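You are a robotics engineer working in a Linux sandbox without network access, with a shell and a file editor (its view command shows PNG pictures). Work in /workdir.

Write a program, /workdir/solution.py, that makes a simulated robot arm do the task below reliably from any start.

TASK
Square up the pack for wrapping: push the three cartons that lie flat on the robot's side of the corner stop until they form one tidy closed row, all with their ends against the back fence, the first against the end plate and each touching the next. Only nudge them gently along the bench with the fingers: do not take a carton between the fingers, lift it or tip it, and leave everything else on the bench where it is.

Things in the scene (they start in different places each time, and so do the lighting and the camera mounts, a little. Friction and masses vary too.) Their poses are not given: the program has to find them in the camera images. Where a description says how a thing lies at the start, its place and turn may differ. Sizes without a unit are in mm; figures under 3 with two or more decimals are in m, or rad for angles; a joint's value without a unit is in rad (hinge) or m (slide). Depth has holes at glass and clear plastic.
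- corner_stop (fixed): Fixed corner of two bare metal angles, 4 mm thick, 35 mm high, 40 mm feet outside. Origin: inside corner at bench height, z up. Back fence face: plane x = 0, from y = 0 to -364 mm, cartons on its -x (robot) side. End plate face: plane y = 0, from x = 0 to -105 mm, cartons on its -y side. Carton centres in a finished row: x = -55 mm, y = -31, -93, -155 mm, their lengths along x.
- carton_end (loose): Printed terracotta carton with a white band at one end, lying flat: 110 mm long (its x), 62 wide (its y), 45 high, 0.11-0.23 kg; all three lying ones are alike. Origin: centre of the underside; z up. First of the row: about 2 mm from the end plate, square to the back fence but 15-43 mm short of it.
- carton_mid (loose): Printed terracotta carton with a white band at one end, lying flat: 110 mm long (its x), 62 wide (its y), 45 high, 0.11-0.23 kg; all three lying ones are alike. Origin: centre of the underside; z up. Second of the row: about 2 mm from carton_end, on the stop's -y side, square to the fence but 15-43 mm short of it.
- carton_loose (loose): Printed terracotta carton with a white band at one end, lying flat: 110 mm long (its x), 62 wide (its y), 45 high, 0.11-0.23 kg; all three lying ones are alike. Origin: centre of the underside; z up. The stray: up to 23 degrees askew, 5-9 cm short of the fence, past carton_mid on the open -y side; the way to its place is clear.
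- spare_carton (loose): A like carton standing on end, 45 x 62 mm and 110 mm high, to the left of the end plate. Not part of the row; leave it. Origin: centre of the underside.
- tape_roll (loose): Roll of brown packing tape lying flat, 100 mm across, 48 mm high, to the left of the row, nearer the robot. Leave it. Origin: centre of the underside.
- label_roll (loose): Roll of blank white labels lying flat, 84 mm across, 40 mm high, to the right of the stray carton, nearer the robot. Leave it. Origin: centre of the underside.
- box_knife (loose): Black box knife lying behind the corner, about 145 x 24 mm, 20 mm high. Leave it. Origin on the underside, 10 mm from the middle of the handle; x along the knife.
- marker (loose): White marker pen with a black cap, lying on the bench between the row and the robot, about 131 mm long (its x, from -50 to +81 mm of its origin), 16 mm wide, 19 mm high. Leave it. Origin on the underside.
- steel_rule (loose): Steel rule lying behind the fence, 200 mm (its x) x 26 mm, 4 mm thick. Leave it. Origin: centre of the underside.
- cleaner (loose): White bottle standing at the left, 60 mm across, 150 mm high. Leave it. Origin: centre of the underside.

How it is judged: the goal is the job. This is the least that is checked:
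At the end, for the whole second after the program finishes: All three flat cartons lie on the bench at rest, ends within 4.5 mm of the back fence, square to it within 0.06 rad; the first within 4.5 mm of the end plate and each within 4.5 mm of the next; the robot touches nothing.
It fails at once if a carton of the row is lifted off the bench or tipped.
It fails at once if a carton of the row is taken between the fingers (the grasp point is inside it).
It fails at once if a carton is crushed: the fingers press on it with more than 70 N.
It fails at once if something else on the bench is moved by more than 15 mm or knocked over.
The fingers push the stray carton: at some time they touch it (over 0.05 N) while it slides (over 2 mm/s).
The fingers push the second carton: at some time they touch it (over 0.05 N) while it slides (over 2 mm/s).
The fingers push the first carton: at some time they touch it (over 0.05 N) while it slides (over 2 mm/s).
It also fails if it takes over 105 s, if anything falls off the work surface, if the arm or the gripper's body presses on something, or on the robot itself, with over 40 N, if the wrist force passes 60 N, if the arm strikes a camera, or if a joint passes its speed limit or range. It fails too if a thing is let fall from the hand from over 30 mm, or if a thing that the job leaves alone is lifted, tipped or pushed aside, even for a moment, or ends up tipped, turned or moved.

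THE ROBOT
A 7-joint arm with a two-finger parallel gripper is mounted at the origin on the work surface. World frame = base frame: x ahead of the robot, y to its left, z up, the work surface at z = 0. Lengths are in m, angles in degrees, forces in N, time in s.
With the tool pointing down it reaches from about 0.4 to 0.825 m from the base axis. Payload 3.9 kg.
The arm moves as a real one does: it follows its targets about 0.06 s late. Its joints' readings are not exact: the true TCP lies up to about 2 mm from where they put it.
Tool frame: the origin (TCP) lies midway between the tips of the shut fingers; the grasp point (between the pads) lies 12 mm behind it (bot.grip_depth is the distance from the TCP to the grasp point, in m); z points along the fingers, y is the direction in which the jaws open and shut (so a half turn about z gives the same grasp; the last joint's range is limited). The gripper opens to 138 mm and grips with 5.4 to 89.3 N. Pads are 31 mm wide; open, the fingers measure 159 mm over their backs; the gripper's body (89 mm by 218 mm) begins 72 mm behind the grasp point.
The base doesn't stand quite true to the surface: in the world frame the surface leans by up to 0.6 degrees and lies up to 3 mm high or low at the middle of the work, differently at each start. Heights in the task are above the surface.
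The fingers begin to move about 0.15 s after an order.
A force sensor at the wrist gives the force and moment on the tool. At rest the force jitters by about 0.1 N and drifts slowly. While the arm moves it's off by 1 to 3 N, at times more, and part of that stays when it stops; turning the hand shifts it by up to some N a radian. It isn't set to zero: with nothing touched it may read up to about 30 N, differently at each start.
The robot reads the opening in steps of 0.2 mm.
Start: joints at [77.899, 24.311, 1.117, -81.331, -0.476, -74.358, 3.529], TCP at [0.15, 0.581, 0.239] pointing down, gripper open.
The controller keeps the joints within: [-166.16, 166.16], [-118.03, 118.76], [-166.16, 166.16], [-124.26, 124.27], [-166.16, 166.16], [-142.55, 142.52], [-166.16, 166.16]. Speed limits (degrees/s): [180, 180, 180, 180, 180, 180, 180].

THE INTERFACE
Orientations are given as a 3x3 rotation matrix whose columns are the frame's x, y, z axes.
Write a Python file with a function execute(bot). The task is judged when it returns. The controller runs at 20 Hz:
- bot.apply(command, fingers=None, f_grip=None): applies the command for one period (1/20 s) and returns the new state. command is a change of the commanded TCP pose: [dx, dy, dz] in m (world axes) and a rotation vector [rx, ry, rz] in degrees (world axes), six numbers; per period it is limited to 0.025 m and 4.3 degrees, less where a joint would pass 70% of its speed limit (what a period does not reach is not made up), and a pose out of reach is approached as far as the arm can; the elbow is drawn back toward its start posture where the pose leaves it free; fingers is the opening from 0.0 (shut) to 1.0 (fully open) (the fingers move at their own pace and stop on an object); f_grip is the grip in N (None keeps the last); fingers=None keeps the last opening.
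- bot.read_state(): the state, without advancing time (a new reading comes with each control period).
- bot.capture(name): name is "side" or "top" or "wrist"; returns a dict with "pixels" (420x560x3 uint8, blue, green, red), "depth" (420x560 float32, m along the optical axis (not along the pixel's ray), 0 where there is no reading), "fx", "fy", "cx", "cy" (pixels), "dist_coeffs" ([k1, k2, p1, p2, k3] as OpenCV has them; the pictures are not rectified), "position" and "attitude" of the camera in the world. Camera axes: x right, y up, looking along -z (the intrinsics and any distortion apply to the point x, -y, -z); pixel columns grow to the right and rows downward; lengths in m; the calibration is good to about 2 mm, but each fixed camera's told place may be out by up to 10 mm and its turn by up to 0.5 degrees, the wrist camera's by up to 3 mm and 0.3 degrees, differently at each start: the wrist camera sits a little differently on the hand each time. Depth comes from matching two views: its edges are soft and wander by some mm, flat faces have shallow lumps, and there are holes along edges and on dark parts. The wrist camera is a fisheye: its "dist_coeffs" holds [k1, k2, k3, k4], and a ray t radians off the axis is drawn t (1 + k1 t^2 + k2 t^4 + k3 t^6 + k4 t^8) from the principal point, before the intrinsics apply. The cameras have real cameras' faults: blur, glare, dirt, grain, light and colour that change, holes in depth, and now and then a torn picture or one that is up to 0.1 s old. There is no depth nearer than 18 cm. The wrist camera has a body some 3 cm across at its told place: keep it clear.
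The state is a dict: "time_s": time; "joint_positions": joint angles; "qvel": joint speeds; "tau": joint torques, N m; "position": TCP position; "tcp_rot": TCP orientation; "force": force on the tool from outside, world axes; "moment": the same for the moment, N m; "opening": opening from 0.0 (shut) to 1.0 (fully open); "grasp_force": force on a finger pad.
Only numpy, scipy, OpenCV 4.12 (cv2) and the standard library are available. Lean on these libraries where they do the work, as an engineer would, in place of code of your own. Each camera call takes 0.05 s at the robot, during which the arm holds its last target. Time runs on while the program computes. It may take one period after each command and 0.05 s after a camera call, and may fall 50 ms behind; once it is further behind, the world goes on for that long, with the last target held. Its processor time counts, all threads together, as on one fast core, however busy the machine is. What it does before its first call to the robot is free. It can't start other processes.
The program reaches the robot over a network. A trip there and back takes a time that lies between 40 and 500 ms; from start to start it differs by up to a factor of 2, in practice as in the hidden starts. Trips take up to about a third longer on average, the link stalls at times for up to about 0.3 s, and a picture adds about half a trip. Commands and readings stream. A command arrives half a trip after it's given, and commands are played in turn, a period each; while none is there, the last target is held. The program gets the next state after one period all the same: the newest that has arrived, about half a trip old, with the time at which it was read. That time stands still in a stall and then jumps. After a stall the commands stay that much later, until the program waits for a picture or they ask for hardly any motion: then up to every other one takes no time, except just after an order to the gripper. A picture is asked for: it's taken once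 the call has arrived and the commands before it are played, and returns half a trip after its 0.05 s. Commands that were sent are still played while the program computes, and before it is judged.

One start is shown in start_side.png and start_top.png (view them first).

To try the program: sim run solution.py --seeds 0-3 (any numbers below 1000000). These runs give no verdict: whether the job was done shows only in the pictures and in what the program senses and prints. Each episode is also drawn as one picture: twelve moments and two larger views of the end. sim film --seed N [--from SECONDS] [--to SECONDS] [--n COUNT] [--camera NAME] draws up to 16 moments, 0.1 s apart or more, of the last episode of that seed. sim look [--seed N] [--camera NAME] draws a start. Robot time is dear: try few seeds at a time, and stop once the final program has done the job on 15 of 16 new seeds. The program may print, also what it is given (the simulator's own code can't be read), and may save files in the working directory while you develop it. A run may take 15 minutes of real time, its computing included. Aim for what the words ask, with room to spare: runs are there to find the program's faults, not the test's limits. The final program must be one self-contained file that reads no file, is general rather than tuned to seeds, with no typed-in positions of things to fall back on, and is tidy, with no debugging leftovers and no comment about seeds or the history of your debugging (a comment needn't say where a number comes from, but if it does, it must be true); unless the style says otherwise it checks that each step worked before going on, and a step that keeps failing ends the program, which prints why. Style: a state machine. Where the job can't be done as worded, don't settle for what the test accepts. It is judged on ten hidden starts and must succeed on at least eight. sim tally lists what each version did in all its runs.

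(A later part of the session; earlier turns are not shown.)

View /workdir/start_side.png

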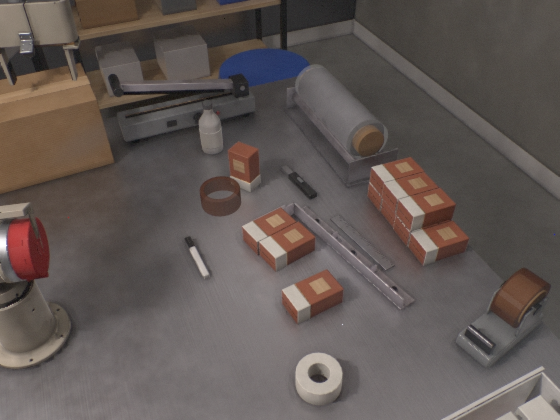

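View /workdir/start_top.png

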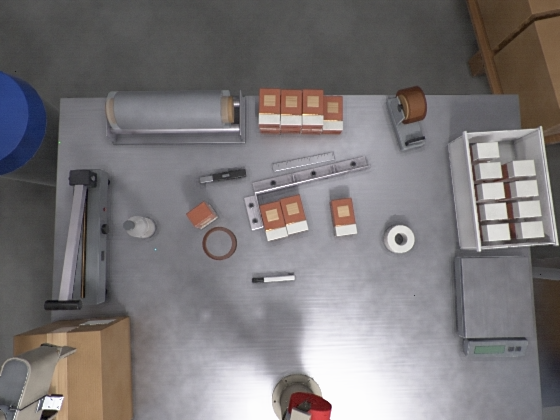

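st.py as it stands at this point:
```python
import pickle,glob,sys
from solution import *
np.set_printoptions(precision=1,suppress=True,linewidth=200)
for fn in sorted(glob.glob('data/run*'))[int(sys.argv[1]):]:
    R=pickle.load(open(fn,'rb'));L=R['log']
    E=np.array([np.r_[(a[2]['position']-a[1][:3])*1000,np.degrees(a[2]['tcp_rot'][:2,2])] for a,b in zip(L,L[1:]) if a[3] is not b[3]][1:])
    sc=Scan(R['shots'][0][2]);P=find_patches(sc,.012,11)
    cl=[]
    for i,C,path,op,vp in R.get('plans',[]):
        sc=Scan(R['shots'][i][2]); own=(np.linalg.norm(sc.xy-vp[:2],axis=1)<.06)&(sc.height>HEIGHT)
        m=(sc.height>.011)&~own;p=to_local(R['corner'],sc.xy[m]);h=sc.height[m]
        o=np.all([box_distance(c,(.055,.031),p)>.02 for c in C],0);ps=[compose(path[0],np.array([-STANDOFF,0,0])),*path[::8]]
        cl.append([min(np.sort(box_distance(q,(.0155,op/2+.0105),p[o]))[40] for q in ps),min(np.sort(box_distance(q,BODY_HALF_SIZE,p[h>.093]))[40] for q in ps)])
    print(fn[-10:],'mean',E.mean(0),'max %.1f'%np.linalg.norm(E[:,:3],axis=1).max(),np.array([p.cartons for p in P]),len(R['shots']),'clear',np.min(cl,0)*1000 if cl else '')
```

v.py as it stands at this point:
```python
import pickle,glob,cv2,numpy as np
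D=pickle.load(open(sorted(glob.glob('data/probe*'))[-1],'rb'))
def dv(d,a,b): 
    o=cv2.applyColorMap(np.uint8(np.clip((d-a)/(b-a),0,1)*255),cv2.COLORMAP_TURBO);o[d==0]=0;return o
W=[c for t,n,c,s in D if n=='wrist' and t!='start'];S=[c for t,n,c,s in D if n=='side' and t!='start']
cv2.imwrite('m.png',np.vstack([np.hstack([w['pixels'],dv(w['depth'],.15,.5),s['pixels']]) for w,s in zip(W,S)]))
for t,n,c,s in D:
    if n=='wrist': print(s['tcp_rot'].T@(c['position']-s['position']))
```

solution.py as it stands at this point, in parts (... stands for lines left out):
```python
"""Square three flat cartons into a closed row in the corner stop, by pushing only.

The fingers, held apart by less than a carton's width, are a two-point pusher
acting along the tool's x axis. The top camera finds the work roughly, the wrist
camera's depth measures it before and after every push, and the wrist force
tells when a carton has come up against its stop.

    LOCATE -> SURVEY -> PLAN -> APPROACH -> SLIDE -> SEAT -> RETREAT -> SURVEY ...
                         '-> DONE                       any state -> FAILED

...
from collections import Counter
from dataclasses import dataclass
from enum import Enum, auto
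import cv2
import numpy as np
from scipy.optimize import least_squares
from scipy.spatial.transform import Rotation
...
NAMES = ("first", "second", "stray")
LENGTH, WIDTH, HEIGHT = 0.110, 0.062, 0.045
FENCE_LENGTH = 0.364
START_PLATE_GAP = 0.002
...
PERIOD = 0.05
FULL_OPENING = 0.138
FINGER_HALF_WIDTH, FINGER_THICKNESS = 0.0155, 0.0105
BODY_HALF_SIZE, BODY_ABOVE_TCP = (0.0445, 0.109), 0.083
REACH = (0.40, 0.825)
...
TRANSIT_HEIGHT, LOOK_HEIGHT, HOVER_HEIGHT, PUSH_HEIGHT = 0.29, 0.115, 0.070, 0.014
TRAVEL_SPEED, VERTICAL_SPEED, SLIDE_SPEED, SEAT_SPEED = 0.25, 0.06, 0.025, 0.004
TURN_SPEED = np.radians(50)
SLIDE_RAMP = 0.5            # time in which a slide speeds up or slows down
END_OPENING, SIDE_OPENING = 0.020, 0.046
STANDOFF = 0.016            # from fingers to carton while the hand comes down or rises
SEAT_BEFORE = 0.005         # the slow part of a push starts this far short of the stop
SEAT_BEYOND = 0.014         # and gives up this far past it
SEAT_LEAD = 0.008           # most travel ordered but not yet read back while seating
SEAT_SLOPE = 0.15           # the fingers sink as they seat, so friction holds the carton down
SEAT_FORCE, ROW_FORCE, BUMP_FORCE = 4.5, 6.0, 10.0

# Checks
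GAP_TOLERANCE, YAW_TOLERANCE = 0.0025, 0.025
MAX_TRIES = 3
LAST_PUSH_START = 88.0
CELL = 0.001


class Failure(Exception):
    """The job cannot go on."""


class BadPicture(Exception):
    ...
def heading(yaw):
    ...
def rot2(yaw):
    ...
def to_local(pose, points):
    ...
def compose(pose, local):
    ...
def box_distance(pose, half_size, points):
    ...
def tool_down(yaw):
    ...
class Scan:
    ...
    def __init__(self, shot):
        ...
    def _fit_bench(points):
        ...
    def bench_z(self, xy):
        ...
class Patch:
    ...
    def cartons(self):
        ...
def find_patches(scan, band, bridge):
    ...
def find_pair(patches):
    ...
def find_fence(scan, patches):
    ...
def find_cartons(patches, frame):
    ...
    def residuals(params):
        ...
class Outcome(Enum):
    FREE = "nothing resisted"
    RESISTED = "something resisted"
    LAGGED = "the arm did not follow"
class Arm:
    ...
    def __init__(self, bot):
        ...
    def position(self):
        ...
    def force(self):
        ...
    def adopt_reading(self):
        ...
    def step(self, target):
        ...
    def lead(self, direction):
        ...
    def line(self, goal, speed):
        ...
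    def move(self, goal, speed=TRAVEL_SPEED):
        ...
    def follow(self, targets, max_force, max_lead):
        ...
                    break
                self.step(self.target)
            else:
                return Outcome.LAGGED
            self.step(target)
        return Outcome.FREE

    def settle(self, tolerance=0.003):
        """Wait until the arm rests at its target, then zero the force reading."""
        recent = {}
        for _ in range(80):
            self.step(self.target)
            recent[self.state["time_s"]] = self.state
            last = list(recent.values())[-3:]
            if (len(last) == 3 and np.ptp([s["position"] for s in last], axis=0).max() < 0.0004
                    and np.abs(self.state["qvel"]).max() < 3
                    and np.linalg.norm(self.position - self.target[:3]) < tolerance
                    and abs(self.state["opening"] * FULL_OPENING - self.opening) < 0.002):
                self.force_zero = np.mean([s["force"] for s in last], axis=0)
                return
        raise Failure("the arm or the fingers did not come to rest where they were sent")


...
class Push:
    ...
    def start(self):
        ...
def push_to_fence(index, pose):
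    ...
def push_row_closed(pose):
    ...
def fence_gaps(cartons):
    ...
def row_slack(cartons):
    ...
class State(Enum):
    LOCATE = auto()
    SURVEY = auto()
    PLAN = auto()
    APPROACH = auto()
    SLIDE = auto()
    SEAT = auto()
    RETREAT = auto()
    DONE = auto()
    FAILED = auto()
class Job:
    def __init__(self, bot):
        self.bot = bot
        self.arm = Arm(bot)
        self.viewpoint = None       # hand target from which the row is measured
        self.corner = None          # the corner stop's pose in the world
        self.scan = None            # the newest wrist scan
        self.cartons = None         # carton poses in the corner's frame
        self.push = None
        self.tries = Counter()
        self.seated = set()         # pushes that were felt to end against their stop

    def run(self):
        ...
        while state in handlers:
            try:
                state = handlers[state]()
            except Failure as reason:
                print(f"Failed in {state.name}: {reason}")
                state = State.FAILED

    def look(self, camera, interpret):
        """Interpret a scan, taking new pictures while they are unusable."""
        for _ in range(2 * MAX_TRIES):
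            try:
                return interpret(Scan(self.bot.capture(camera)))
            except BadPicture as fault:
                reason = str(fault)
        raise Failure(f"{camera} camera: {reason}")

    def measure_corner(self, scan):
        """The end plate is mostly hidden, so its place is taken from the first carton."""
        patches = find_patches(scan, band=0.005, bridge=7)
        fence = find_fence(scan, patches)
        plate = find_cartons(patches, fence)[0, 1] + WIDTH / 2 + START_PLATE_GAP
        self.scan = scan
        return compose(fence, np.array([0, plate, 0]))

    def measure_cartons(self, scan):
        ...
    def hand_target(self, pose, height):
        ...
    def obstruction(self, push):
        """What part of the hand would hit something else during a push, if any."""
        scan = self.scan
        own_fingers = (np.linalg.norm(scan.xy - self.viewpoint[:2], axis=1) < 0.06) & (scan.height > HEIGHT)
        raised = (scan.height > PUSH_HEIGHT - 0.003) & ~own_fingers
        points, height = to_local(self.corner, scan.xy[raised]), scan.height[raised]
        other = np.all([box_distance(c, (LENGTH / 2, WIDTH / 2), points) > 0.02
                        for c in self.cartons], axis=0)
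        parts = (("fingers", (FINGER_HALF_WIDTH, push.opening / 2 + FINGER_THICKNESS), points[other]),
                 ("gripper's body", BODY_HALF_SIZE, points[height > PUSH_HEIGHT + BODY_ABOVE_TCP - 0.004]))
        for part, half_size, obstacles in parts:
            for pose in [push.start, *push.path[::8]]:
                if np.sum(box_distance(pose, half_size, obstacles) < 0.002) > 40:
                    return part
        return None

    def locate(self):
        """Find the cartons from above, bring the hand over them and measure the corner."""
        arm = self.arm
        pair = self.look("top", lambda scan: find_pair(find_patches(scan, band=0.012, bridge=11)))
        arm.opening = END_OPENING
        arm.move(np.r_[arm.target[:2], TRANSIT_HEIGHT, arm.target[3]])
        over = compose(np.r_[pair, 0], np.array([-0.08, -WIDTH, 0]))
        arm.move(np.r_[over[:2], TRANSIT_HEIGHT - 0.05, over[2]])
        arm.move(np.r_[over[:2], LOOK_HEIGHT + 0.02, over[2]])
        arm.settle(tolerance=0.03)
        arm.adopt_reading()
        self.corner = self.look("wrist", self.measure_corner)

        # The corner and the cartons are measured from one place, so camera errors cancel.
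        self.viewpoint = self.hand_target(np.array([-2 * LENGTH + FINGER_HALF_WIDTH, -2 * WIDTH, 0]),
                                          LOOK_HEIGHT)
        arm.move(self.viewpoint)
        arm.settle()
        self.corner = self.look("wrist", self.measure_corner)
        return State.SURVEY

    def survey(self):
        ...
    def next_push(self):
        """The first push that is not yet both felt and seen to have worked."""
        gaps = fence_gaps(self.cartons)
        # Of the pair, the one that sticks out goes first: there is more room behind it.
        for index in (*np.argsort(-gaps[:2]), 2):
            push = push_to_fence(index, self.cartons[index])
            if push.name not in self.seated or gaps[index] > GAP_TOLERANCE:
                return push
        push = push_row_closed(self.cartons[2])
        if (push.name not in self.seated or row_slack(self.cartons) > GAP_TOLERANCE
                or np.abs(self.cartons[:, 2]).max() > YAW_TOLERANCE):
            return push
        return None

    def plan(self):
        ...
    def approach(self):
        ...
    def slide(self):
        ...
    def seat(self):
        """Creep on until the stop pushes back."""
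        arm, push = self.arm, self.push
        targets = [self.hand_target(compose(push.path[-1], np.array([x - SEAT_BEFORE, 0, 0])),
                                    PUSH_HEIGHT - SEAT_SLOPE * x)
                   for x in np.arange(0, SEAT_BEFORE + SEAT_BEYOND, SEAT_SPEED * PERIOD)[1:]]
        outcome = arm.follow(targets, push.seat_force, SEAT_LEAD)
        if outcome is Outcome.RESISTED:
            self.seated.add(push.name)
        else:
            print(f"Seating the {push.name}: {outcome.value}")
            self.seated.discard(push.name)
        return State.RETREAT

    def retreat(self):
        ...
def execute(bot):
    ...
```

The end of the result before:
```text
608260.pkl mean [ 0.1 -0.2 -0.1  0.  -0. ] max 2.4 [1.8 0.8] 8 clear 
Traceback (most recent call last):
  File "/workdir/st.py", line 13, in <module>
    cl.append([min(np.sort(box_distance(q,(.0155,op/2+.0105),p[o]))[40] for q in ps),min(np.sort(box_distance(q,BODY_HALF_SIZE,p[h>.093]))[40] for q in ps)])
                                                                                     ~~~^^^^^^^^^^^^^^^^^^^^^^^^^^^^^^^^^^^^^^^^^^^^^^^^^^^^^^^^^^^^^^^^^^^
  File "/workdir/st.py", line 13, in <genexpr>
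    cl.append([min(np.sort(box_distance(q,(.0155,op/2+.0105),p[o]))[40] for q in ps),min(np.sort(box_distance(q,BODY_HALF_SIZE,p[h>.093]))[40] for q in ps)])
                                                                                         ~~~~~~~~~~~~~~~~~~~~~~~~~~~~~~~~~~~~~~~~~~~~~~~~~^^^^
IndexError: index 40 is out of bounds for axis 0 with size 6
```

```bash
cd /workdir; python3 - <<'E'
s=open('solution.py').read()
def rep(a,b):
    global s
    assert s.count(a)==1,a
    s=s.replace(a,b)
rep("def settle(self, tolerance=0.003)","def settle(self, tolerance=REST_TOLERANCE)")
rep("GAP_TOLERANCE, YAW_TOLERANCE = 0.0025, 0.025\n","GAP_TOLERANCE, SLACK_TOLERANCE, YAW_TOLERANCE = 0.0015, 0.003, 0.04\nREST_TOLERANCE = 0.007      # a free arm may stop a few mm off its target\n")
rep("row_slack(self.cartons) > GAP_TOLERANCE","row_slack(self.cartons) > SLACK_TOLERANCE")
rep("4.5, 6.0, 10.0\n","4.5, 6.0, 10.0\nRETRY_FORCE = 1.5           # added to the seating force each time a push is repeated\n")
rep("        outcome = arm.follow(targets, push.seat_force, SEAT_LEAD)","        force = push.seat_force + RETRY_FORCE * (self.tries[push.name] - 1)\n        outcome = arm.follow(targets, force, SEAT_LEAD)")
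rep("LAST_PUSH_START = 88.0\nCELL = 0.001","LAST_PUSH_START = 85.0      # a push begun later might not end within the time allowed\nCELL = 0.001                # grid on which the cartons' tops are outlined")
rep("        self.scan = None  ","        self.overview = None        # the top camera's scan, taken with the arm out of the way\n        self.scan = None  ")
rep('''    def measure_corner(''','''    def measure_pair(self, scan):
        self.overview = scan
        return find_pair(find_patches(scan, band=0.012, bridge=11))

    def measure_corner(''')
rep('lambda scan: find_pair(find_patches(scan, band=0.012, bridge=11)))','self.measure_pair)')
a=s.index("        points, height = to_local(self.corner, scan.xy[raised])");b=s.index("                    return part")
s=s[:a]+'''        low = to_local(self.corner, scan.xy[raised])
        for carton in self.cartons:
            low = low[box_distance(carton, (LENGTH / 2, WIDTH / 2), low) > 0.02]
        # Tall things are too near the wrist camera to have depth there.
        tall = self.overview.height > PUSH_HEIGHT + BODY_ABOVE_TCP - 0.004
        tall = to_local(self.corner, self.overview.xy[tall])
        parts = (("fingers", (FINGER_HALF_WIDTH, push.opening / 2 + FINGER_THICKNESS), low, 40),
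                 ("gripper's body", BODY_HALF_SIZE, tall, 8))
        for part, half_size, obstacles, noise_points in parts:
            for pose in [push.start, *push.path[::8]]:
                if np.sum(box_distance(pose, half_size, obstacles) < 0.002) > noise_points:
'''+s[b:]
open('solution.py','w').write(s)
t=open('st.py').read()
t=t.replace("P=find_patches(sc,.012,11)","P=find_patches(sc,.012,11);T=to_local(R['corner'],sc.xy[sc.height>.093])").replace("p[h>.093]))[40]","T))[8]")
open('st.py','w').write(t)
E
python3 st.py 0
```

```text
608260.pkl mean [ 0.1 -0.2 -0.1  0.  -0. ] max 2.4 [1.8 0.8] 8 clear 
794609.pkl mean [-0.1  0.3  0.   0.   0. ] max 1.5 [1.8 0.8] 8 clear [20.6 73.6]
795929.pkl mean [0.3 0.5 0.3 0.1 0. ] max 2.2 [1.8 0.8] 8 clear [ 22.3 101.1]
801216.pkl mean [0.1 0.2 0.  0.  0. ] max 2.7 [1.8 0.9] 8 clear [21.6 59.2]
814523.pkl mean [ 0.   0.1  0.1  0.  -0. ] max 2.2 [1.8 0.8] 10 clear [ 20.  105.3]
631557.pkl mean [ 0.2  0.   0.1  0.  -0. ] max 2.2 [1.8 0.8] 8 clear [ 21.3 105.3]
659207.pkl mean [0.5 0.4 0.1 0.1 0. ] max 2.5 [1.8 0.9] 6 clear [63.4 97.8]
686651.pkl mean [ 0.2 -0.3 -0.   0.   0. ] max 2.8 [1.8 0.8] 9 clear [21.4 79.7]
```

```bash
cd /workdir; python3 - <<'E'
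s=open('solution.py').read()
def rep(a,b):
    global s
    assert s.count(a)>=1,a
    s=s.replace(a,b)
rep('''    def look(self, camera, interpret):
        """Interpret a scan, taking new pictures while they are unusable."""
        for _ in range(2 * MAX_TRIES):''','''    def look(self, cameras, interpret):
        """Interpret a scan, trying the listed cameras in turn until a picture is usable."""
        for camera in cameras:''')
rep('self.look("top",','self.look(OVERVIEW_SHOTS,')
rep('self.look("wrist",','self.look(WRIST_SHOTS,')
rep("MAX_TRIES = 3\n",'MAX_TRIES = 3\nOVERVIEW_SHOTS, WRIST_SHOTS = ("top", "top", "side") * 2, ("wrist",) * 6\n')
rep("# the top camera's scan","# a fixed camera's scan")
rep("The top camera finds","A fixed camera finds")
open('solution.py','w').write(s)
import pickle,glob
from solution import *
D=pickle.load(open(sorted(glob.glob('data/probe*'))[-1],'rb'))
for t,n,c,_ in D[2:5]:
    p=find_patches(Scan(c),.012,11);print(n,[q.cartons for q in p],find_pair(p))
E
sed -n '1,62p;/state machine$/,$p' solution.py; cat solution.py wrap.txt > dev.py; sim run dev.py --seeds 0
```

```text
top [1.8510263929618769, 0.8161290322580645] [0.54757087 0.13328908]
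side [2.0447214076246336, 1.0624633431085044] [0.55574791 0.11385695]
side [2.0975073313782993, 1.089149560117302] [0.55621649 0.11465486]
"""Square three flat cartons into a closed row in the corner stop, by pushing only.

The fingers, held apart by less than a carton's width, are a two-point pusher
acting along the tool's x axis. A fixed camera finds the work roughly, the wrist
camera's depth measures it before and after every push, and the wrist force
tells when a carton has come up against its stop.

    LOCATE -> SURVEY -> PLAN -> APPROACH -> SLIDE -> SEAT -> RETREAT -> SURVEY ...
                         '-> DONE                       any state -> FAILED

Units are m, rad, N and s. A planar pose is (x, y, yaw).
"""
from collections import Counter
from dataclasses import dataclass
from enum import Enum, auto

import cv2
import numpy as np
from scipy.optimize import least_squares
from scipy.spatial.transform import Rotation

# Cartons and corner stop
NAMES = ("first", "second", "stray")
LENGTH, WIDTH, HEIGHT = 0.110, 0.062, 0.045
FENCE_LENGTH = 0.364
START_PLATE_GAP = 0.002

# Robot
PERIOD = 0.05
FULL_OPENING = 0.138
FINGER_HALF_WIDTH, FINGER_THICKNESS = 0.0155, 0.0105
BODY_HALF_SIZE, BODY_ABOVE_TCP = (0.0445, 0.109), 0.083
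REACH = (0.40, 0.825)

# Motion; heights are those of the TCP above the bench
TRANSIT_HEIGHT, LOOK_HEIGHT, HOVER_HEIGHT, PUSH_HEIGHT = 0.29, 0.115, 0.070, 0.014
TRAVEL_SPEED, VERTICAL_SPEED, SLIDE_SPEED, SEAT_SPEED = 0.25, 0.06, 0.025, 0.004
TURN_SPEED = np.radians(50)
SLIDE_RAMP = 0.5            # time in which a slide speeds up or slows down
END_OPENING, SIDE_OPENING = 0.020, 0.046
STANDOFF = 0.016            # from fingers to carton while the hand comes down or rises
SEAT_BEFORE = 0.005         # the slow part of a push starts this far short of the stop
SEAT_BEYOND = 0.014         # and gives up this far past it
SEAT_LEAD = 0.008           # most travel ordered but not yet read back while seating
SEAT_SLOPE = 0.15           # the fingers sink as they seat, so friction holds the carton down
SEAT_FORCE, ROW_FORCE, BUMP_FORCE = 4.5, 6.0, 10.0
RETRY_FORCE = 1.5           # added to the seating force each time a push is repeated

# Checks
GAP_TOLERANCE, SLACK_TOLERANCE, YAW_TOLERANCE = 0.0015, 0.003, 0.04
REST_TOLERANCE = 0.007      # a free arm may stop a few mm off its target
MAX_TRIES = 3
OVERVIEW_SHOTS, WRIST_SHOTS = ("top", "top", "side") * 2, ("wrist",) * 6
LAST_PUSH_START = 85.0      # a push begun later might not end within the time allowed
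CELL = 0.001                # grid on which the cartons' tops are outlined


class Failure(Exception):
    """The job cannot go on."""


class BadPicture(Exception):
# ----------------------------------------------------------- state machine

class State(Enum):
    LOCATE = auto()
    SURVEY = auto()
    PLAN = auto()
    APPROACH = auto()
    SLIDE = auto()
    SEAT = auto()
    RETREAT = auto()
    DONE = auto()
    FAILED = auto()


class Job:
    def __init__(self, bot):
        self.bot = bot
        self.arm = Arm(bot)
        self.viewpoint = None       # hand target from which the row is measured
        self.corner = None          # the corner stop's pose in the world
        self.overview = None        # a fixed camera's scan, taken with the arm out of the way
        self.scan = None            # the newest wrist scan
        self.cartons = None         # carton poses in the corner's frame
        self.push = None
        self.tries = Counter()
        self.seated = set()         # pushes that were felt to end against their stop

    def run(self):
        handlers = {State.LOCATE: self.locate, State.SURVEY: self.survey, State.PLAN: self.plan,
                    State.APPROACH: self.approach, State.SLIDE: self.slide, State.SEAT: self.seat,
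                    State.RETREAT: self.retreat}
        state = State.LOCATE
        while state in handlers:
            try:
                state = handlers[state]()
            except Failure as reason:
                print(f"Failed in {state.name}: {reason}")
                state = State.FAILED

    def look(self, cameras, interpret):
        """Interpret a scan, trying the listed cameras in turn until a picture is usable."""
        for camera in cameras:
            try:
                return interpret(Scan(self.bot.capture(camera)))
            except BadPicture as fault:
                reason = str(fault)
        raise Failure(f"{camera} camera: {reason}")

    def measure_pair(self, scan):
        self.overview = scan
        return find_pair(find_patches(scan, band=0.012, bridge=11))

    def measure_corner(self, scan):
        """The end plate is mostly hidden, so its place is taken from the first carton."""
        patches = find_patches(scan, band=0.005, bridge=7)
        fence = find_fence(scan, patches)
        plate = find_cartons(patches, fence)[0, 1] + WIDTH / 2 + START_PLATE_GAP
        self.scan = scan
        return compose(fence, np.array([0, plate, 0]))

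    def measure_cartons(self, scan):
        self.scan = scan
        return find_cartons(find_patches(scan, band=0.005, bridge=7), self.corner)

    def hand_target(self, pose, height):
        """Arm target for a hand pose in the corner's frame at a height above the bench."""
        world = compose(self.corner, pose)
        return np.r_[world[:2], self.scan.bench_z(world[:2]) + height, world[2]]

    def obstruction(self, push):
        """What part of the hand would hit something else during a push, if any."""
        scan = self.scan
        own_fingers = (np.linalg.norm(scan.xy - self.viewpoint[:2], axis=1) < 0.06) & (scan.height > HEIGHT)
        raised = (scan.height > PUSH_HEIGHT - 0.003) & ~own_fingers
        low = to_local(self.corner, scan.xy[raised])
        for carton in self.cartons:
            low = low[box_distance(carton, (LENGTH / 2, WIDTH / 2), low) > 0.02]
        # Tall things are too near the wrist camera to have depth there.
        tall = self.overview.height > PUSH_HEIGHT + BODY_ABOVE_TCP - 0.004
        tall = to_local(self.corner, self.overview.xy[tall])
        parts = (("fingers", (FINGER_HALF_WIDTH, push.opening / 2 + FINGER_THICKNESS), low, 40),
                 ("gripper's body", BODY_HALF_SIZE, tall, 8))
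        for part, half_size, obstacles, noise_points in parts:
            for pose in [push.start, *push.path[::8]]:
                if np.sum(box_distance(pose, half_size, obstacles) < 0.002) > noise_points:
                    return part
        return None

    def locate(self):
        """Find the cartons from above, bring the hand over them and measure the corner."""
        arm = self.arm
        pair = self.look(OVERVIEW_SHOTS, self.measure_pair)
        arm.opening = END_OPENING
        arm.move(np.r_[arm.target[:2], TRANSIT_HEIGHT, arm.target[3]])
        over = compose(np.r_[pair, 0], np.array([-0.08, -WIDTH, 0]))
        arm.move(np.r_[over[:2], TRANSIT_HEIGHT - 0.05, over[2]])
        arm.move(np.r_[over[:2], LOOK_HEIGHT + 0.02, over[2]])
        arm.settle(tolerance=0.03)
        arm.adopt_reading()
        self.corner = self.look(WRIST_SHOTS, self.measure_corner)

        # The corner and the cartons are measured from one place, so camera errors cancel.
        self.viewpoint = self.hand_target(np.array([-2 * LENGTH + FINGER_HALF_WIDTH, -2 * WIDTH, 0]),
                                          LOOK_HEIGHT)
        arm.move(self.viewpoint)
        arm.settle()
        self.corner = self.look(WRIST_SHOTS, self.measure_corner)
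        return State.SURVEY

    def survey(self):
        self.arm.move(self.viewpoint)
        self.arm.settle()
        self.cartons = self.look(WRIST_SHOTS, self.measure_cartons)
        return State.PLAN

    def next_push(self):
        """The first push that is not yet both felt and seen to have worked."""
        gaps = fence_gaps(self.cartons)
        # Of the pair, the one that sticks out goes first: there is more room behind it.
        for index in (*np.argsort(-gaps[:2]), 2):
            push = push_to_fence(index, self.cartons[index])
            if push.name not in self.seated or gaps[index] > GAP_TOLERANCE:
                return push
        push = push_row_closed(self.cartons[2])
        if (push.name not in self.seated or row_slack(self.cartons) > SLACK_TOLERANCE
                or np.abs(self.cartons[:, 2]).max() > YAW_TOLERANCE):
            return push
        return None

    def plan(self):
        self.push = push = self.next_push()
        status = (f"fence gaps {np.round(1000 * fence_gaps(self.cartons), 1)} mm, "
                  f"slack along the row {1000 * row_slack(self.cartons):.1f} mm, "
                  f"skew {np.round(self.cartons[:, 2], 3)} rad")
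        if push is None:
            print(f"Row closed: {status}")
            return State.DONE
        if self.tries[push.name] == MAX_TRIES:
            raise Failure(f"could not push the {push.name} in {MAX_TRIES} tries; {status}")
        if self.arm.state["time_s"] > LAST_PUSH_START:
            raise Failure(f"no time left to push the {push.name}; {status}")
        self.tries[push.name] += 1
        part = self.obstruction(push)
        if part:
            print(f"No room for the {part} to push the {push.name}")
            return State.SURVEY
        return State.APPROACH

    def approach(self):
        """Lower the fingers beside the face that is to be pushed."""
        arm, push = self.arm, self.push
        arm.opening = push.opening
        arm.move(self.hand_target(push.start, HOVER_HEIGHT))
        arm.settle()
        descent = arm.line(self.hand_target(push.start, PUSH_HEIGHT), VERTICAL_SPEED)
        outcome = arm.follow(descent, BUMP_FORCE, max_lead=0.025)
        if outcome is not Outcome.FREE:
            print(f"Coming down to push the {push.name}: {outcome.value}")
            return State.RETREAT
        arm.settle()
        return State.SLIDE

    def slide(self):
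        """Push along the planned path to just short of the stop."""
        poses = np.vstack([self.push.start, self.push.path])
        along = np.r_[0, np.cumsum(np.linalg.norm(np.diff(poses[:, :2], axis=0), axis=1))]
        length = along[-1] - SEAT_BEFORE
        pace = np.convolve(np.ones(int(length / (SLIDE_SPEED * PERIOD)) + 1),
                           np.ones(round(SLIDE_RAMP / PERIOD)))
        stations = length * np.cumsum(pace) / pace.sum()
        poses = np.column_stack([np.interp(stations, along, column) for column in poses.T])
        targets = [self.hand_target(pose, PUSH_HEIGHT) for pose in poses]
        outcome = self.arm.follow(targets, BUMP_FORCE, max_lead=0.016)
        if outcome is not Outcome.FREE:
            print(f"Sliding the {self.push.name}: {outcome.value}")
            return State.RETREAT
        return State.SEAT

    def seat(self):
        """Creep on until the stop pushes back."""
        arm, push = self.arm, self.push
        targets = [self.hand_target(compose(push.path[-1], np.array([x - SEAT_BEFORE, 0, 0])),
                                    PUSH_HEIGHT - SEAT_SLOPE * x)
                   for x in np.arange(0, SEAT_BEFORE + SEAT_BEYOND, SEAT_SPEED * PERIOD)[1:]]
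        force = push.seat_force + RETRY_FORCE * (self.tries[push.name] - 1)
        outcome = arm.follow(targets, force, SEAT_LEAD)
        if outcome is Outcome.RESISTED:
            self.seated.add(push.name)
        else:
            print(f"Seating the {push.name}: {outcome.value}")
            self.seated.discard(push.name)
        return State.RETREAT

    def retreat(self):
        """Back off the carton, then rise.

        After a press the arm keeps leaning forward for a moment. It must be at rest
        and clear before it rises, or the fingers would drag the carton up.
        """
        arm = self.arm
        forward = np.r_[heading(arm.target[3]), 0]
        back = STANDOFF + max(arm.lead(forward), 0)
        arm.move(arm.target - back * np.r_[forward, 0])
        arm.settle()
        hover = self.scan.bench_z(arm.target[:2]) + HOVER_HEIGHT
        arm.move(np.r_[arm.target[:2], hover, arm.target[3]], VERTICAL_SPEED)
        arm.opening = END_OPENING
        return State.SURVEY


def execute(bot):
    Job(bot).run()
seed 0: ran (61.98 s)
  peaks (forces smoothed over 0.04 s; joint_speed as a share of its limit): {'wrist_N': 10.82, 'joint_speed': 0.61}
  printed:
    corner [ 0.6224  0.0923 -0.0518]
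    t=8.6 gaps [19.6 27.1 59.8] y [ -33.1  -96.9 -278.7] yaw [ 0.004 -0.002 -0.257]
    t=19.1 gaps [19.4 -0.  59.8] y [ -33.8  -97.1 -278.6] yaw [ 0.003  0.012 -0.26 ]
          second carton to the fence peakF 10.2 upDrag -0.2 stop 2.1 | clear down 13.4 up 15.9 zmin 10.9
    t=30.1 gaps [-0.2 -0.4 59.5] y [ -32.9  -97.5 -278.5] yaw [ 0.001  0.01  -0.264]
          first carton to the fence peakF 11.2 upDrag 2.4 stop 2.4 | clear down 14.1 up 16.1 zmin 10.7
    t=42.7 gaps [-0.4  0.2 -0.4] y [ -33.3  -97.5 -283.8] yaw [-0.001 -0.008 -0.006]
          stray carton to the fence peakF 10.4 upDrag 2.4 stop 1.1 | clear down 13.8 up 16.0 zmin 10.9
    t=60.3 gaps [-0.3  0.4  0.6] y [ -31.2  -93.4 -156.3] yaw [-0.016 -0.011  0.013]
          row to the end plate peakF 8.6 upDrag 0.6 stop -2.0 | clear down 15.7 up 15.8 zmin 9.7
    Row closed: fence gaps [-0.3  0.4  0.6] mm, slack along the row 1.3 mm, skew [-0.016 -0.011  0.013] rad
    data/run_1799215869386.pkl
seed 0 drawn, picture: /workdir/pics/film_10_0.png
1 run
```

```bash
cd /workdir; python3 - <<'E'
import pickle,numpy as np
np.set_printoptions(precision=0,suppress=True)
L=pickle.load(open('data/run_1799215869386.pkl','rb'))['log']
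i=int(np.argmax([abs(l[2]['qvel']).max() for l in L]))
for l in L[i-8:i+3]: print(l[0],'%.2f'%l[2]['time_s'],l[2]['qvel'])
E
sim run solution.py --seeds 100-103
```

```text
(4, 'approach') 43.88 [-28.  13.   9.  14.  -3.   0. -81.]
(4, 'approach') 43.88 [-28.  13.   9.  14.  -3.   0. -81.]
(4, 'approach') 43.88 [-28.  13.   9.  14.  -3.   0. -81.]
(4, 'approach') 44.03 [-28.  14.  10.  15.  -4.   4. -84.]
(4, 'approach') 44.08 [-22.   5.   2.  11.  -1. -13. -12.]
(4, 'approach') 44.09 [ -2.   1. -18.   1.  -5.   4. -13.]
(4, 'approach') 44.14 [-18.   7.   7.  11.   6. -25. -92.]
(4, 'approach') 44.22 [-36.  14.  38.  18.  -6.   1. -83.]
(4, 'approach') 44.27 [ -30.   14.   19.   19.    4.    9. -103.]
(4, 'approach') 44.33 [-31.  16.  12.  19. -11.  -6. -85.]
(4, 'approach') 44.37 [-32.  16.  14.  19.  -8.  -5. -83.]
seed 100: ran (58.58 s)
  peaks (forces smoothed over 0.04 s; joint_speed as a share of its limit): {'wrist_N': 10.58, 'joint_speed': 0.57}
  printed:
    Row closed: fence gaps [-0.7 -0.3  0.6] mm, slack along the row 0.8 mm, skew [-0.007 -0.007  0.014] rad
seed 101: ran (70.97 s)
  peaks (forces smoothed over 0.04 s; joint_speed as a share of its limit): {'wrist_N': 11.06, 'joint_speed': 0.44}
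  printed:
    Row closed: fence gaps [-0.9 -0.1  1.1] mm, slack along the row 0.2 mm, skew [-0.026 -0.005  0.005] rad
seed 102: ran (58.35 s)
  peaks (forces smoothed over 0.04 s; joint_speed as a share of its limit): {'wrist_N': 10.79, 'joint_speed': 0.44}
  printed:
    Row closed: fence gaps [-1.1 -0.4  1. ] mm, slack along the row 1.1 mm, skew [ 0.005 -0.001  0.   ] rad
seed 103: ran (64.03 s)
  peaks (forces smoothed over 0.04 s; joint_speed as a share of its limit): {'wrist_N': 9.89, 'joint_speed': 0.39}
  printed:
    Row closed: fence gaps [-0.8  0.1  1. ] mm, slack along the row 1.7 mm, skew [-0.027 -0.011 -0.003] rad
seed 100 drawn, picture: /workdir/pics/film_14_100.png
seed 101 drawn, picture: /workdir/pics/film_14_101.png
seed 102 drawn, picture: /workdir/pics/film_14_102.png
seed 103 drawn, picture: /workdir/pics/film_14_103.png
4 run
```

```bash
cd /workdir; sim run solution.py --seeds 104-107; cat > ends.py <<'E'
import cv2,glob,sys,numpy as np
O=[]
for s in range(int(sys.argv[1]),int(sys.argv[1])+8):
    im=cv2.imread(sorted(glob.glob(f'pics/film_*_{s}.png'))[-1])[730:960,90:450]
    im=cv2.resize(im,None,fx=2,fy=2,interpolation=cv2.INTER_CUBIC);cv2.putText(im,str(s),(5,30),0,1,(0,255,255),2);O.append(im)
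cv2.imwrite('m.png',np.vstack([np.hstack(O[i:i+2]) for i in range(0,8,2)]))
E
python3 ends.py 100
```

View /workdir/m.png

```text
seed 104: ran (58.59 s)
  peaks (forces smoothed over 0.04 s; joint_speed as a share of its limit): {'wrist_N': 10.44, 'joint_speed': 0.45}
  printed:
    Row closed: fence gaps [-1.1 -0.4  0.5] mm, slack along the row 0.9 mm, skew [-0.014 -0.022  0.004] rad
seed 105: ran (70.33 s)
  peaks (forces smoothed over 0.04 s; joint_speed as a share of its limit): {'wrist_N': 14.22, 'joint_speed': 0.54}
  printed:
    Row closed: fence gaps [-0.8 -0.1 -0.7] mm, slack along the row 0.8 mm, skew [ 0.001 -0.006 -0.008] rad
seed 106: ran (64.18 s)
  peaks (forces smoothed over 0.04 s; joint_speed as a share of its limit): {'wrist_N': 9.82, 'joint_speed': 0.43}
  printed:
    Row closed: fence gaps [ 0.1 -0.4  0.3] mm, slack along the row 0.9 mm, skew [-0.006  0.017 -0.015] rad
seed 107: ran (75.97 s)
  peaks (forces smoothed over 0.04 s; joint_speed as a share of its limit): {'wrist_N': 13.55, 'joint_speed': 0.42}
  printed:
    Row closed: fence gaps [0.1 0.8 0.3] mm, slack along the row 0.3 mm, skew [0.01  0.012 0.006] rad
seed 104 drawn, picture: /workdir/pics/film_18_104.png
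seed 105 drawn, picture: /workdir/pics/film_18_105.png
seed 106 drawn, picture: /workdir/pics/film_18_106.png
seed 107 drawn, picture: /workdir/pics/film_18_107.png
4 run
```

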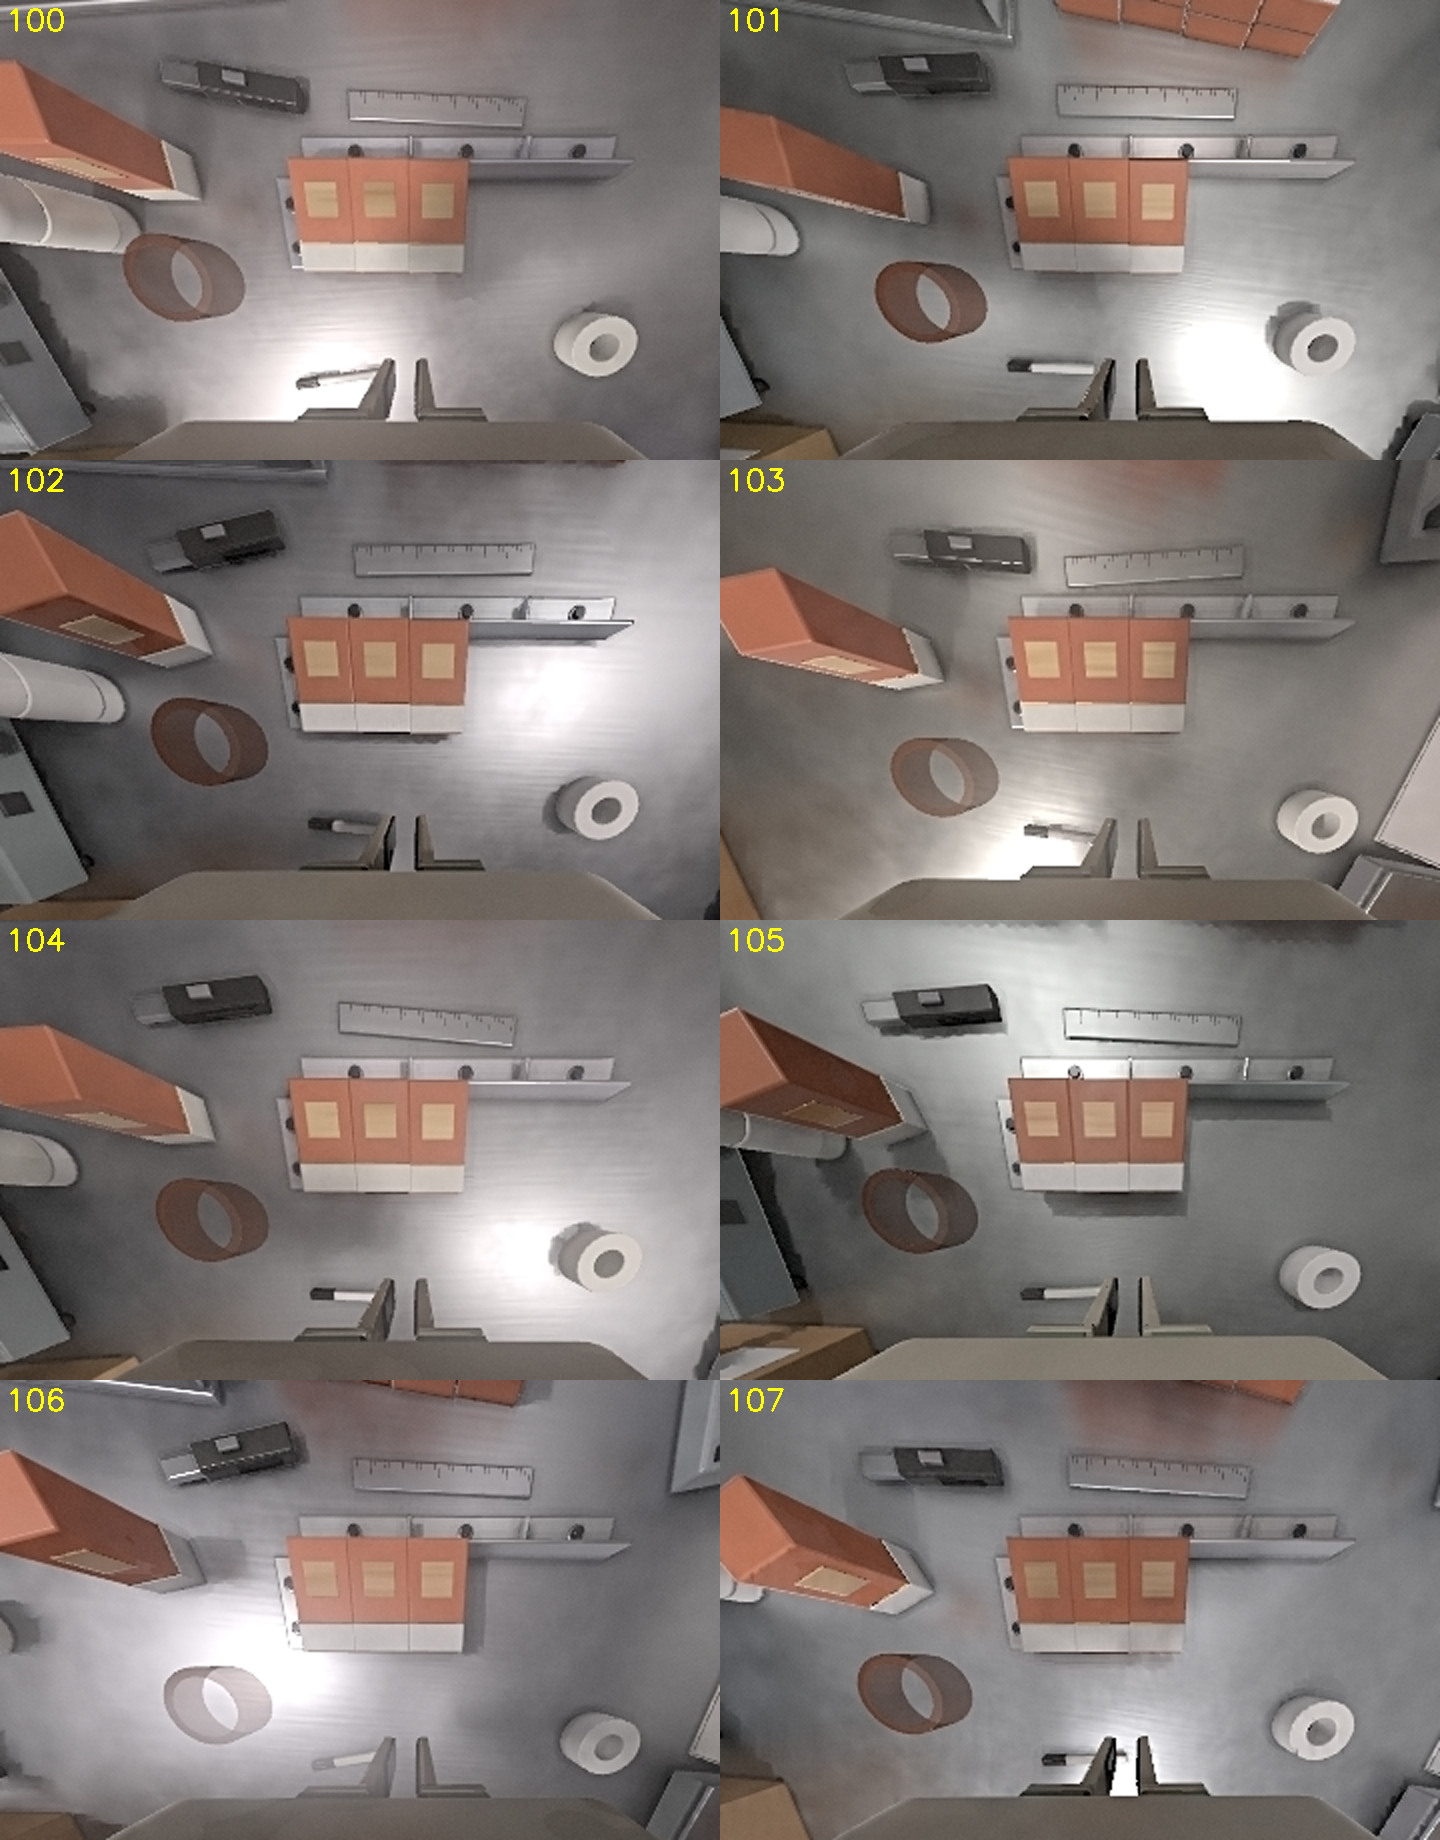

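```bash
cd /workdir; sim run solution.py --seeds 108-111 | grep -v drawn
```

```text
seed 108: ran (62.91 s)
  peaks (forces smoothed over 0.04 s; joint_speed as a share of its limit): {'wrist_N': 9.82, 'joint_speed': 0.49}
  printed:
    Row closed: fence gaps [-0.2  0.1  0.5] mm, slack along the row 0.6 mm, skew [-0.019 -0.016 -0.005] rad
seed 109: ran (60.28 s)
  peaks (forces smoothed over 0.04 s; joint_speed as a share of its limit): {'wrist_N': 10.55, 'joint_speed': 0.59}
  printed:
    Row closed: fence gaps [-0.7  0.4  0.5] mm, slack along the row 1.0 mm, skew [ 0.01  -0.016 -0.007] rad
seed 110: ran (69.33 s)
  peaks (forces smoothed over 0.04 s; joint_speed as a share of its limit): {'wrist_N': 11.93, 'joint_speed': 0.42}
  printed:
    Row closed: fence gaps [-0.6 -0.2  1. ] mm, slack along the row 1.7 mm, skew [-0.009 -0.011 -0.006] rad
seed 111: ran (65.22 s)
  peaks (forces smoothed over 0.04 s; joint_speed as a share of its limit): {'wrist_N': 10.73, 'joint_speed': 0.52}
  printed:
    Row closed: fence gaps [-0.3  0.2  1.5] mm, slack along the row 0.7 mm, skew [ 0.014 -0.009 -0.001] rad
4 run
```

```bash
cd /workdir; sim run solution.py --seeds 112-115 | grep -v drawn; python3 ends.py 108; sim tally
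```

View /workdir/m.png

```text
seed 112: ran (67.77 s)
  peaks (forces smoothed over 0.04 s; joint_speed as a share of its limit): {'wrist_N': 12.8, 'joint_speed': 0.46}
  printed:
    Row closed: fence gaps [-0.8  0.3  0. ] mm, slack along the row 0.9 mm, skew [-0.009  0.028 -0.001] rad
seed 113: ran (66.91 s)
  peaks (forces smoothed over 0.04 s; joint_speed as a share of its limit): {'wrist_N': 10.19, 'joint_speed': 0.45}
  printed:
    Row closed: fence gaps [0.2 0.7 1.1] mm, slack along the row 0.7 mm, skew [-0.005 -0.013 -0.008] rad
seed 114: ran (67.93 s)
  peaks (forces smoothed over 0.04 s; joint_speed as a share of its limit): {'wrist_N': 10.19, 'joint_speed': 0.46}
  printed:
    Row closed: fence gaps [-0.6 -0.3  1.2] mm, slack along the row 0.4 mm, skew [ 0.005 -0.017 -0.011] rad
seed 115: ran (63.62 s)
  peaks (forces smoothed over 0.04 s; joint_speed as a share of its limit): {'wrist_N': 15.4, 'joint_speed': 0.43}
  printed:
    Row closed: fence gaps [-0.8  0.4  1.3] mm, slack along the row 1.1 mm, skew [-0.017 -0.01   0.   ] rad
4 run
version 1, probe.py: 1 runs, on seeds 1; peak wrist force 4 N, highest fall 0 mm, largest shift of a thing to be left alone 0 mm
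version 2, dev.py: 1 runs, on seeds 3; peak wrist force 10 N, highest fall 0 mm, largest shift of a thing to be left alone 0 mm
version 3, dev.py: 4 runs, on seeds 4-7; peak wrist force 12 N, highest fall 2 mm, largest shift of a thing to be left alone 0 mm
version 4, dev.py: 3 runs, on seeds 0-1,4; peak wrist force 12 N, highest fall 0 mm, largest shift of a thing to be left alone 0 mm
version 5, dev.py: 1 runs, on seeds 0; peak wrist force 11 N, highest fall 0 mm, largest shift of a thing to be left alone 0 mm
version 6, solution.py as it stands: 16 runs, on seeds 100-115; peak wrist force 15 N, highest fall 0 mm, largest shift of a thing to be left alone 0 mm
```

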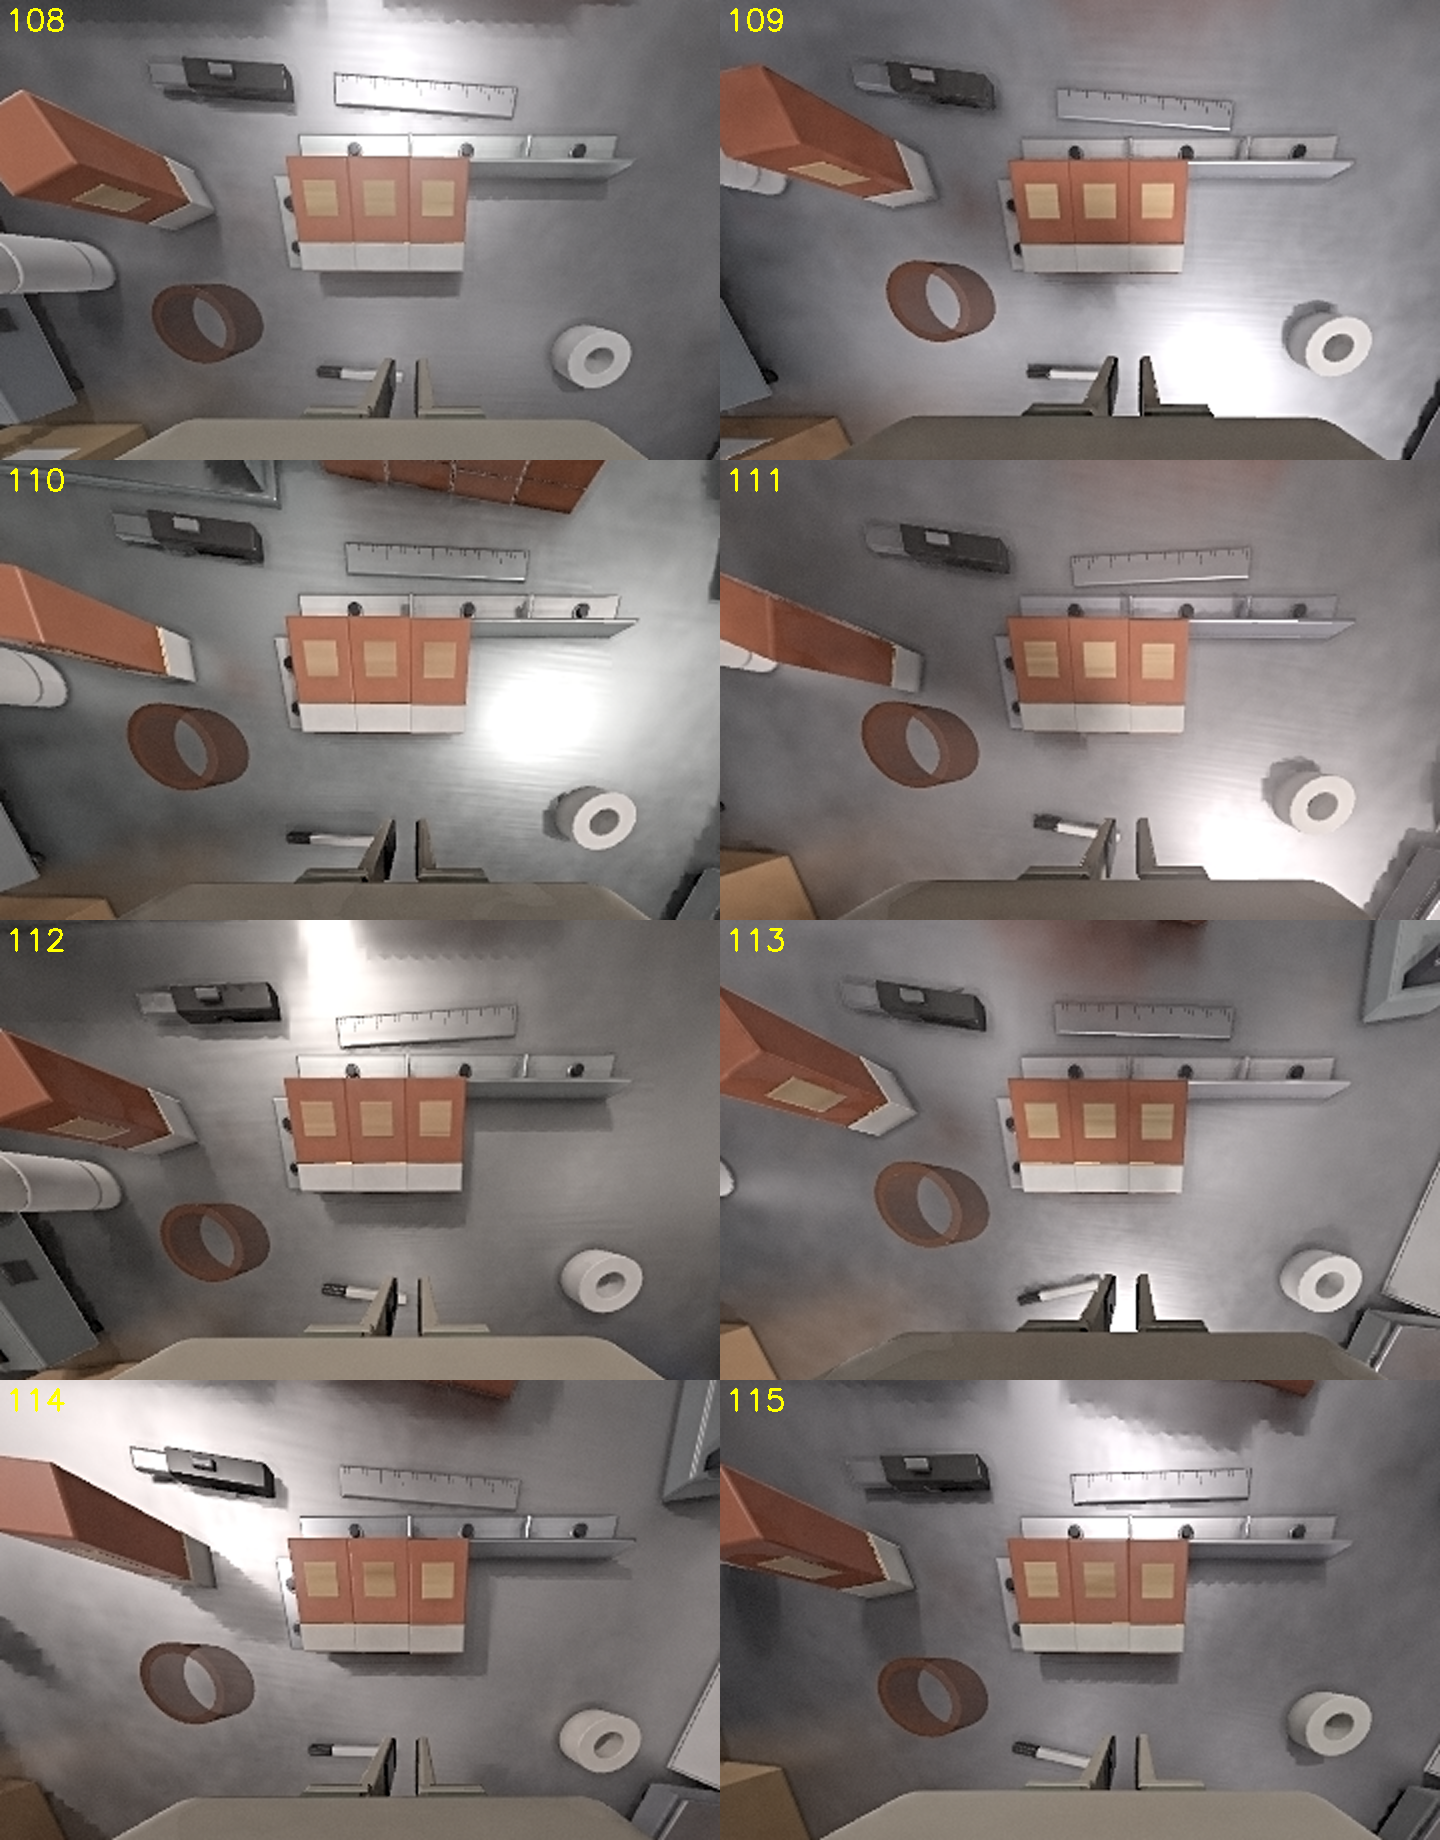

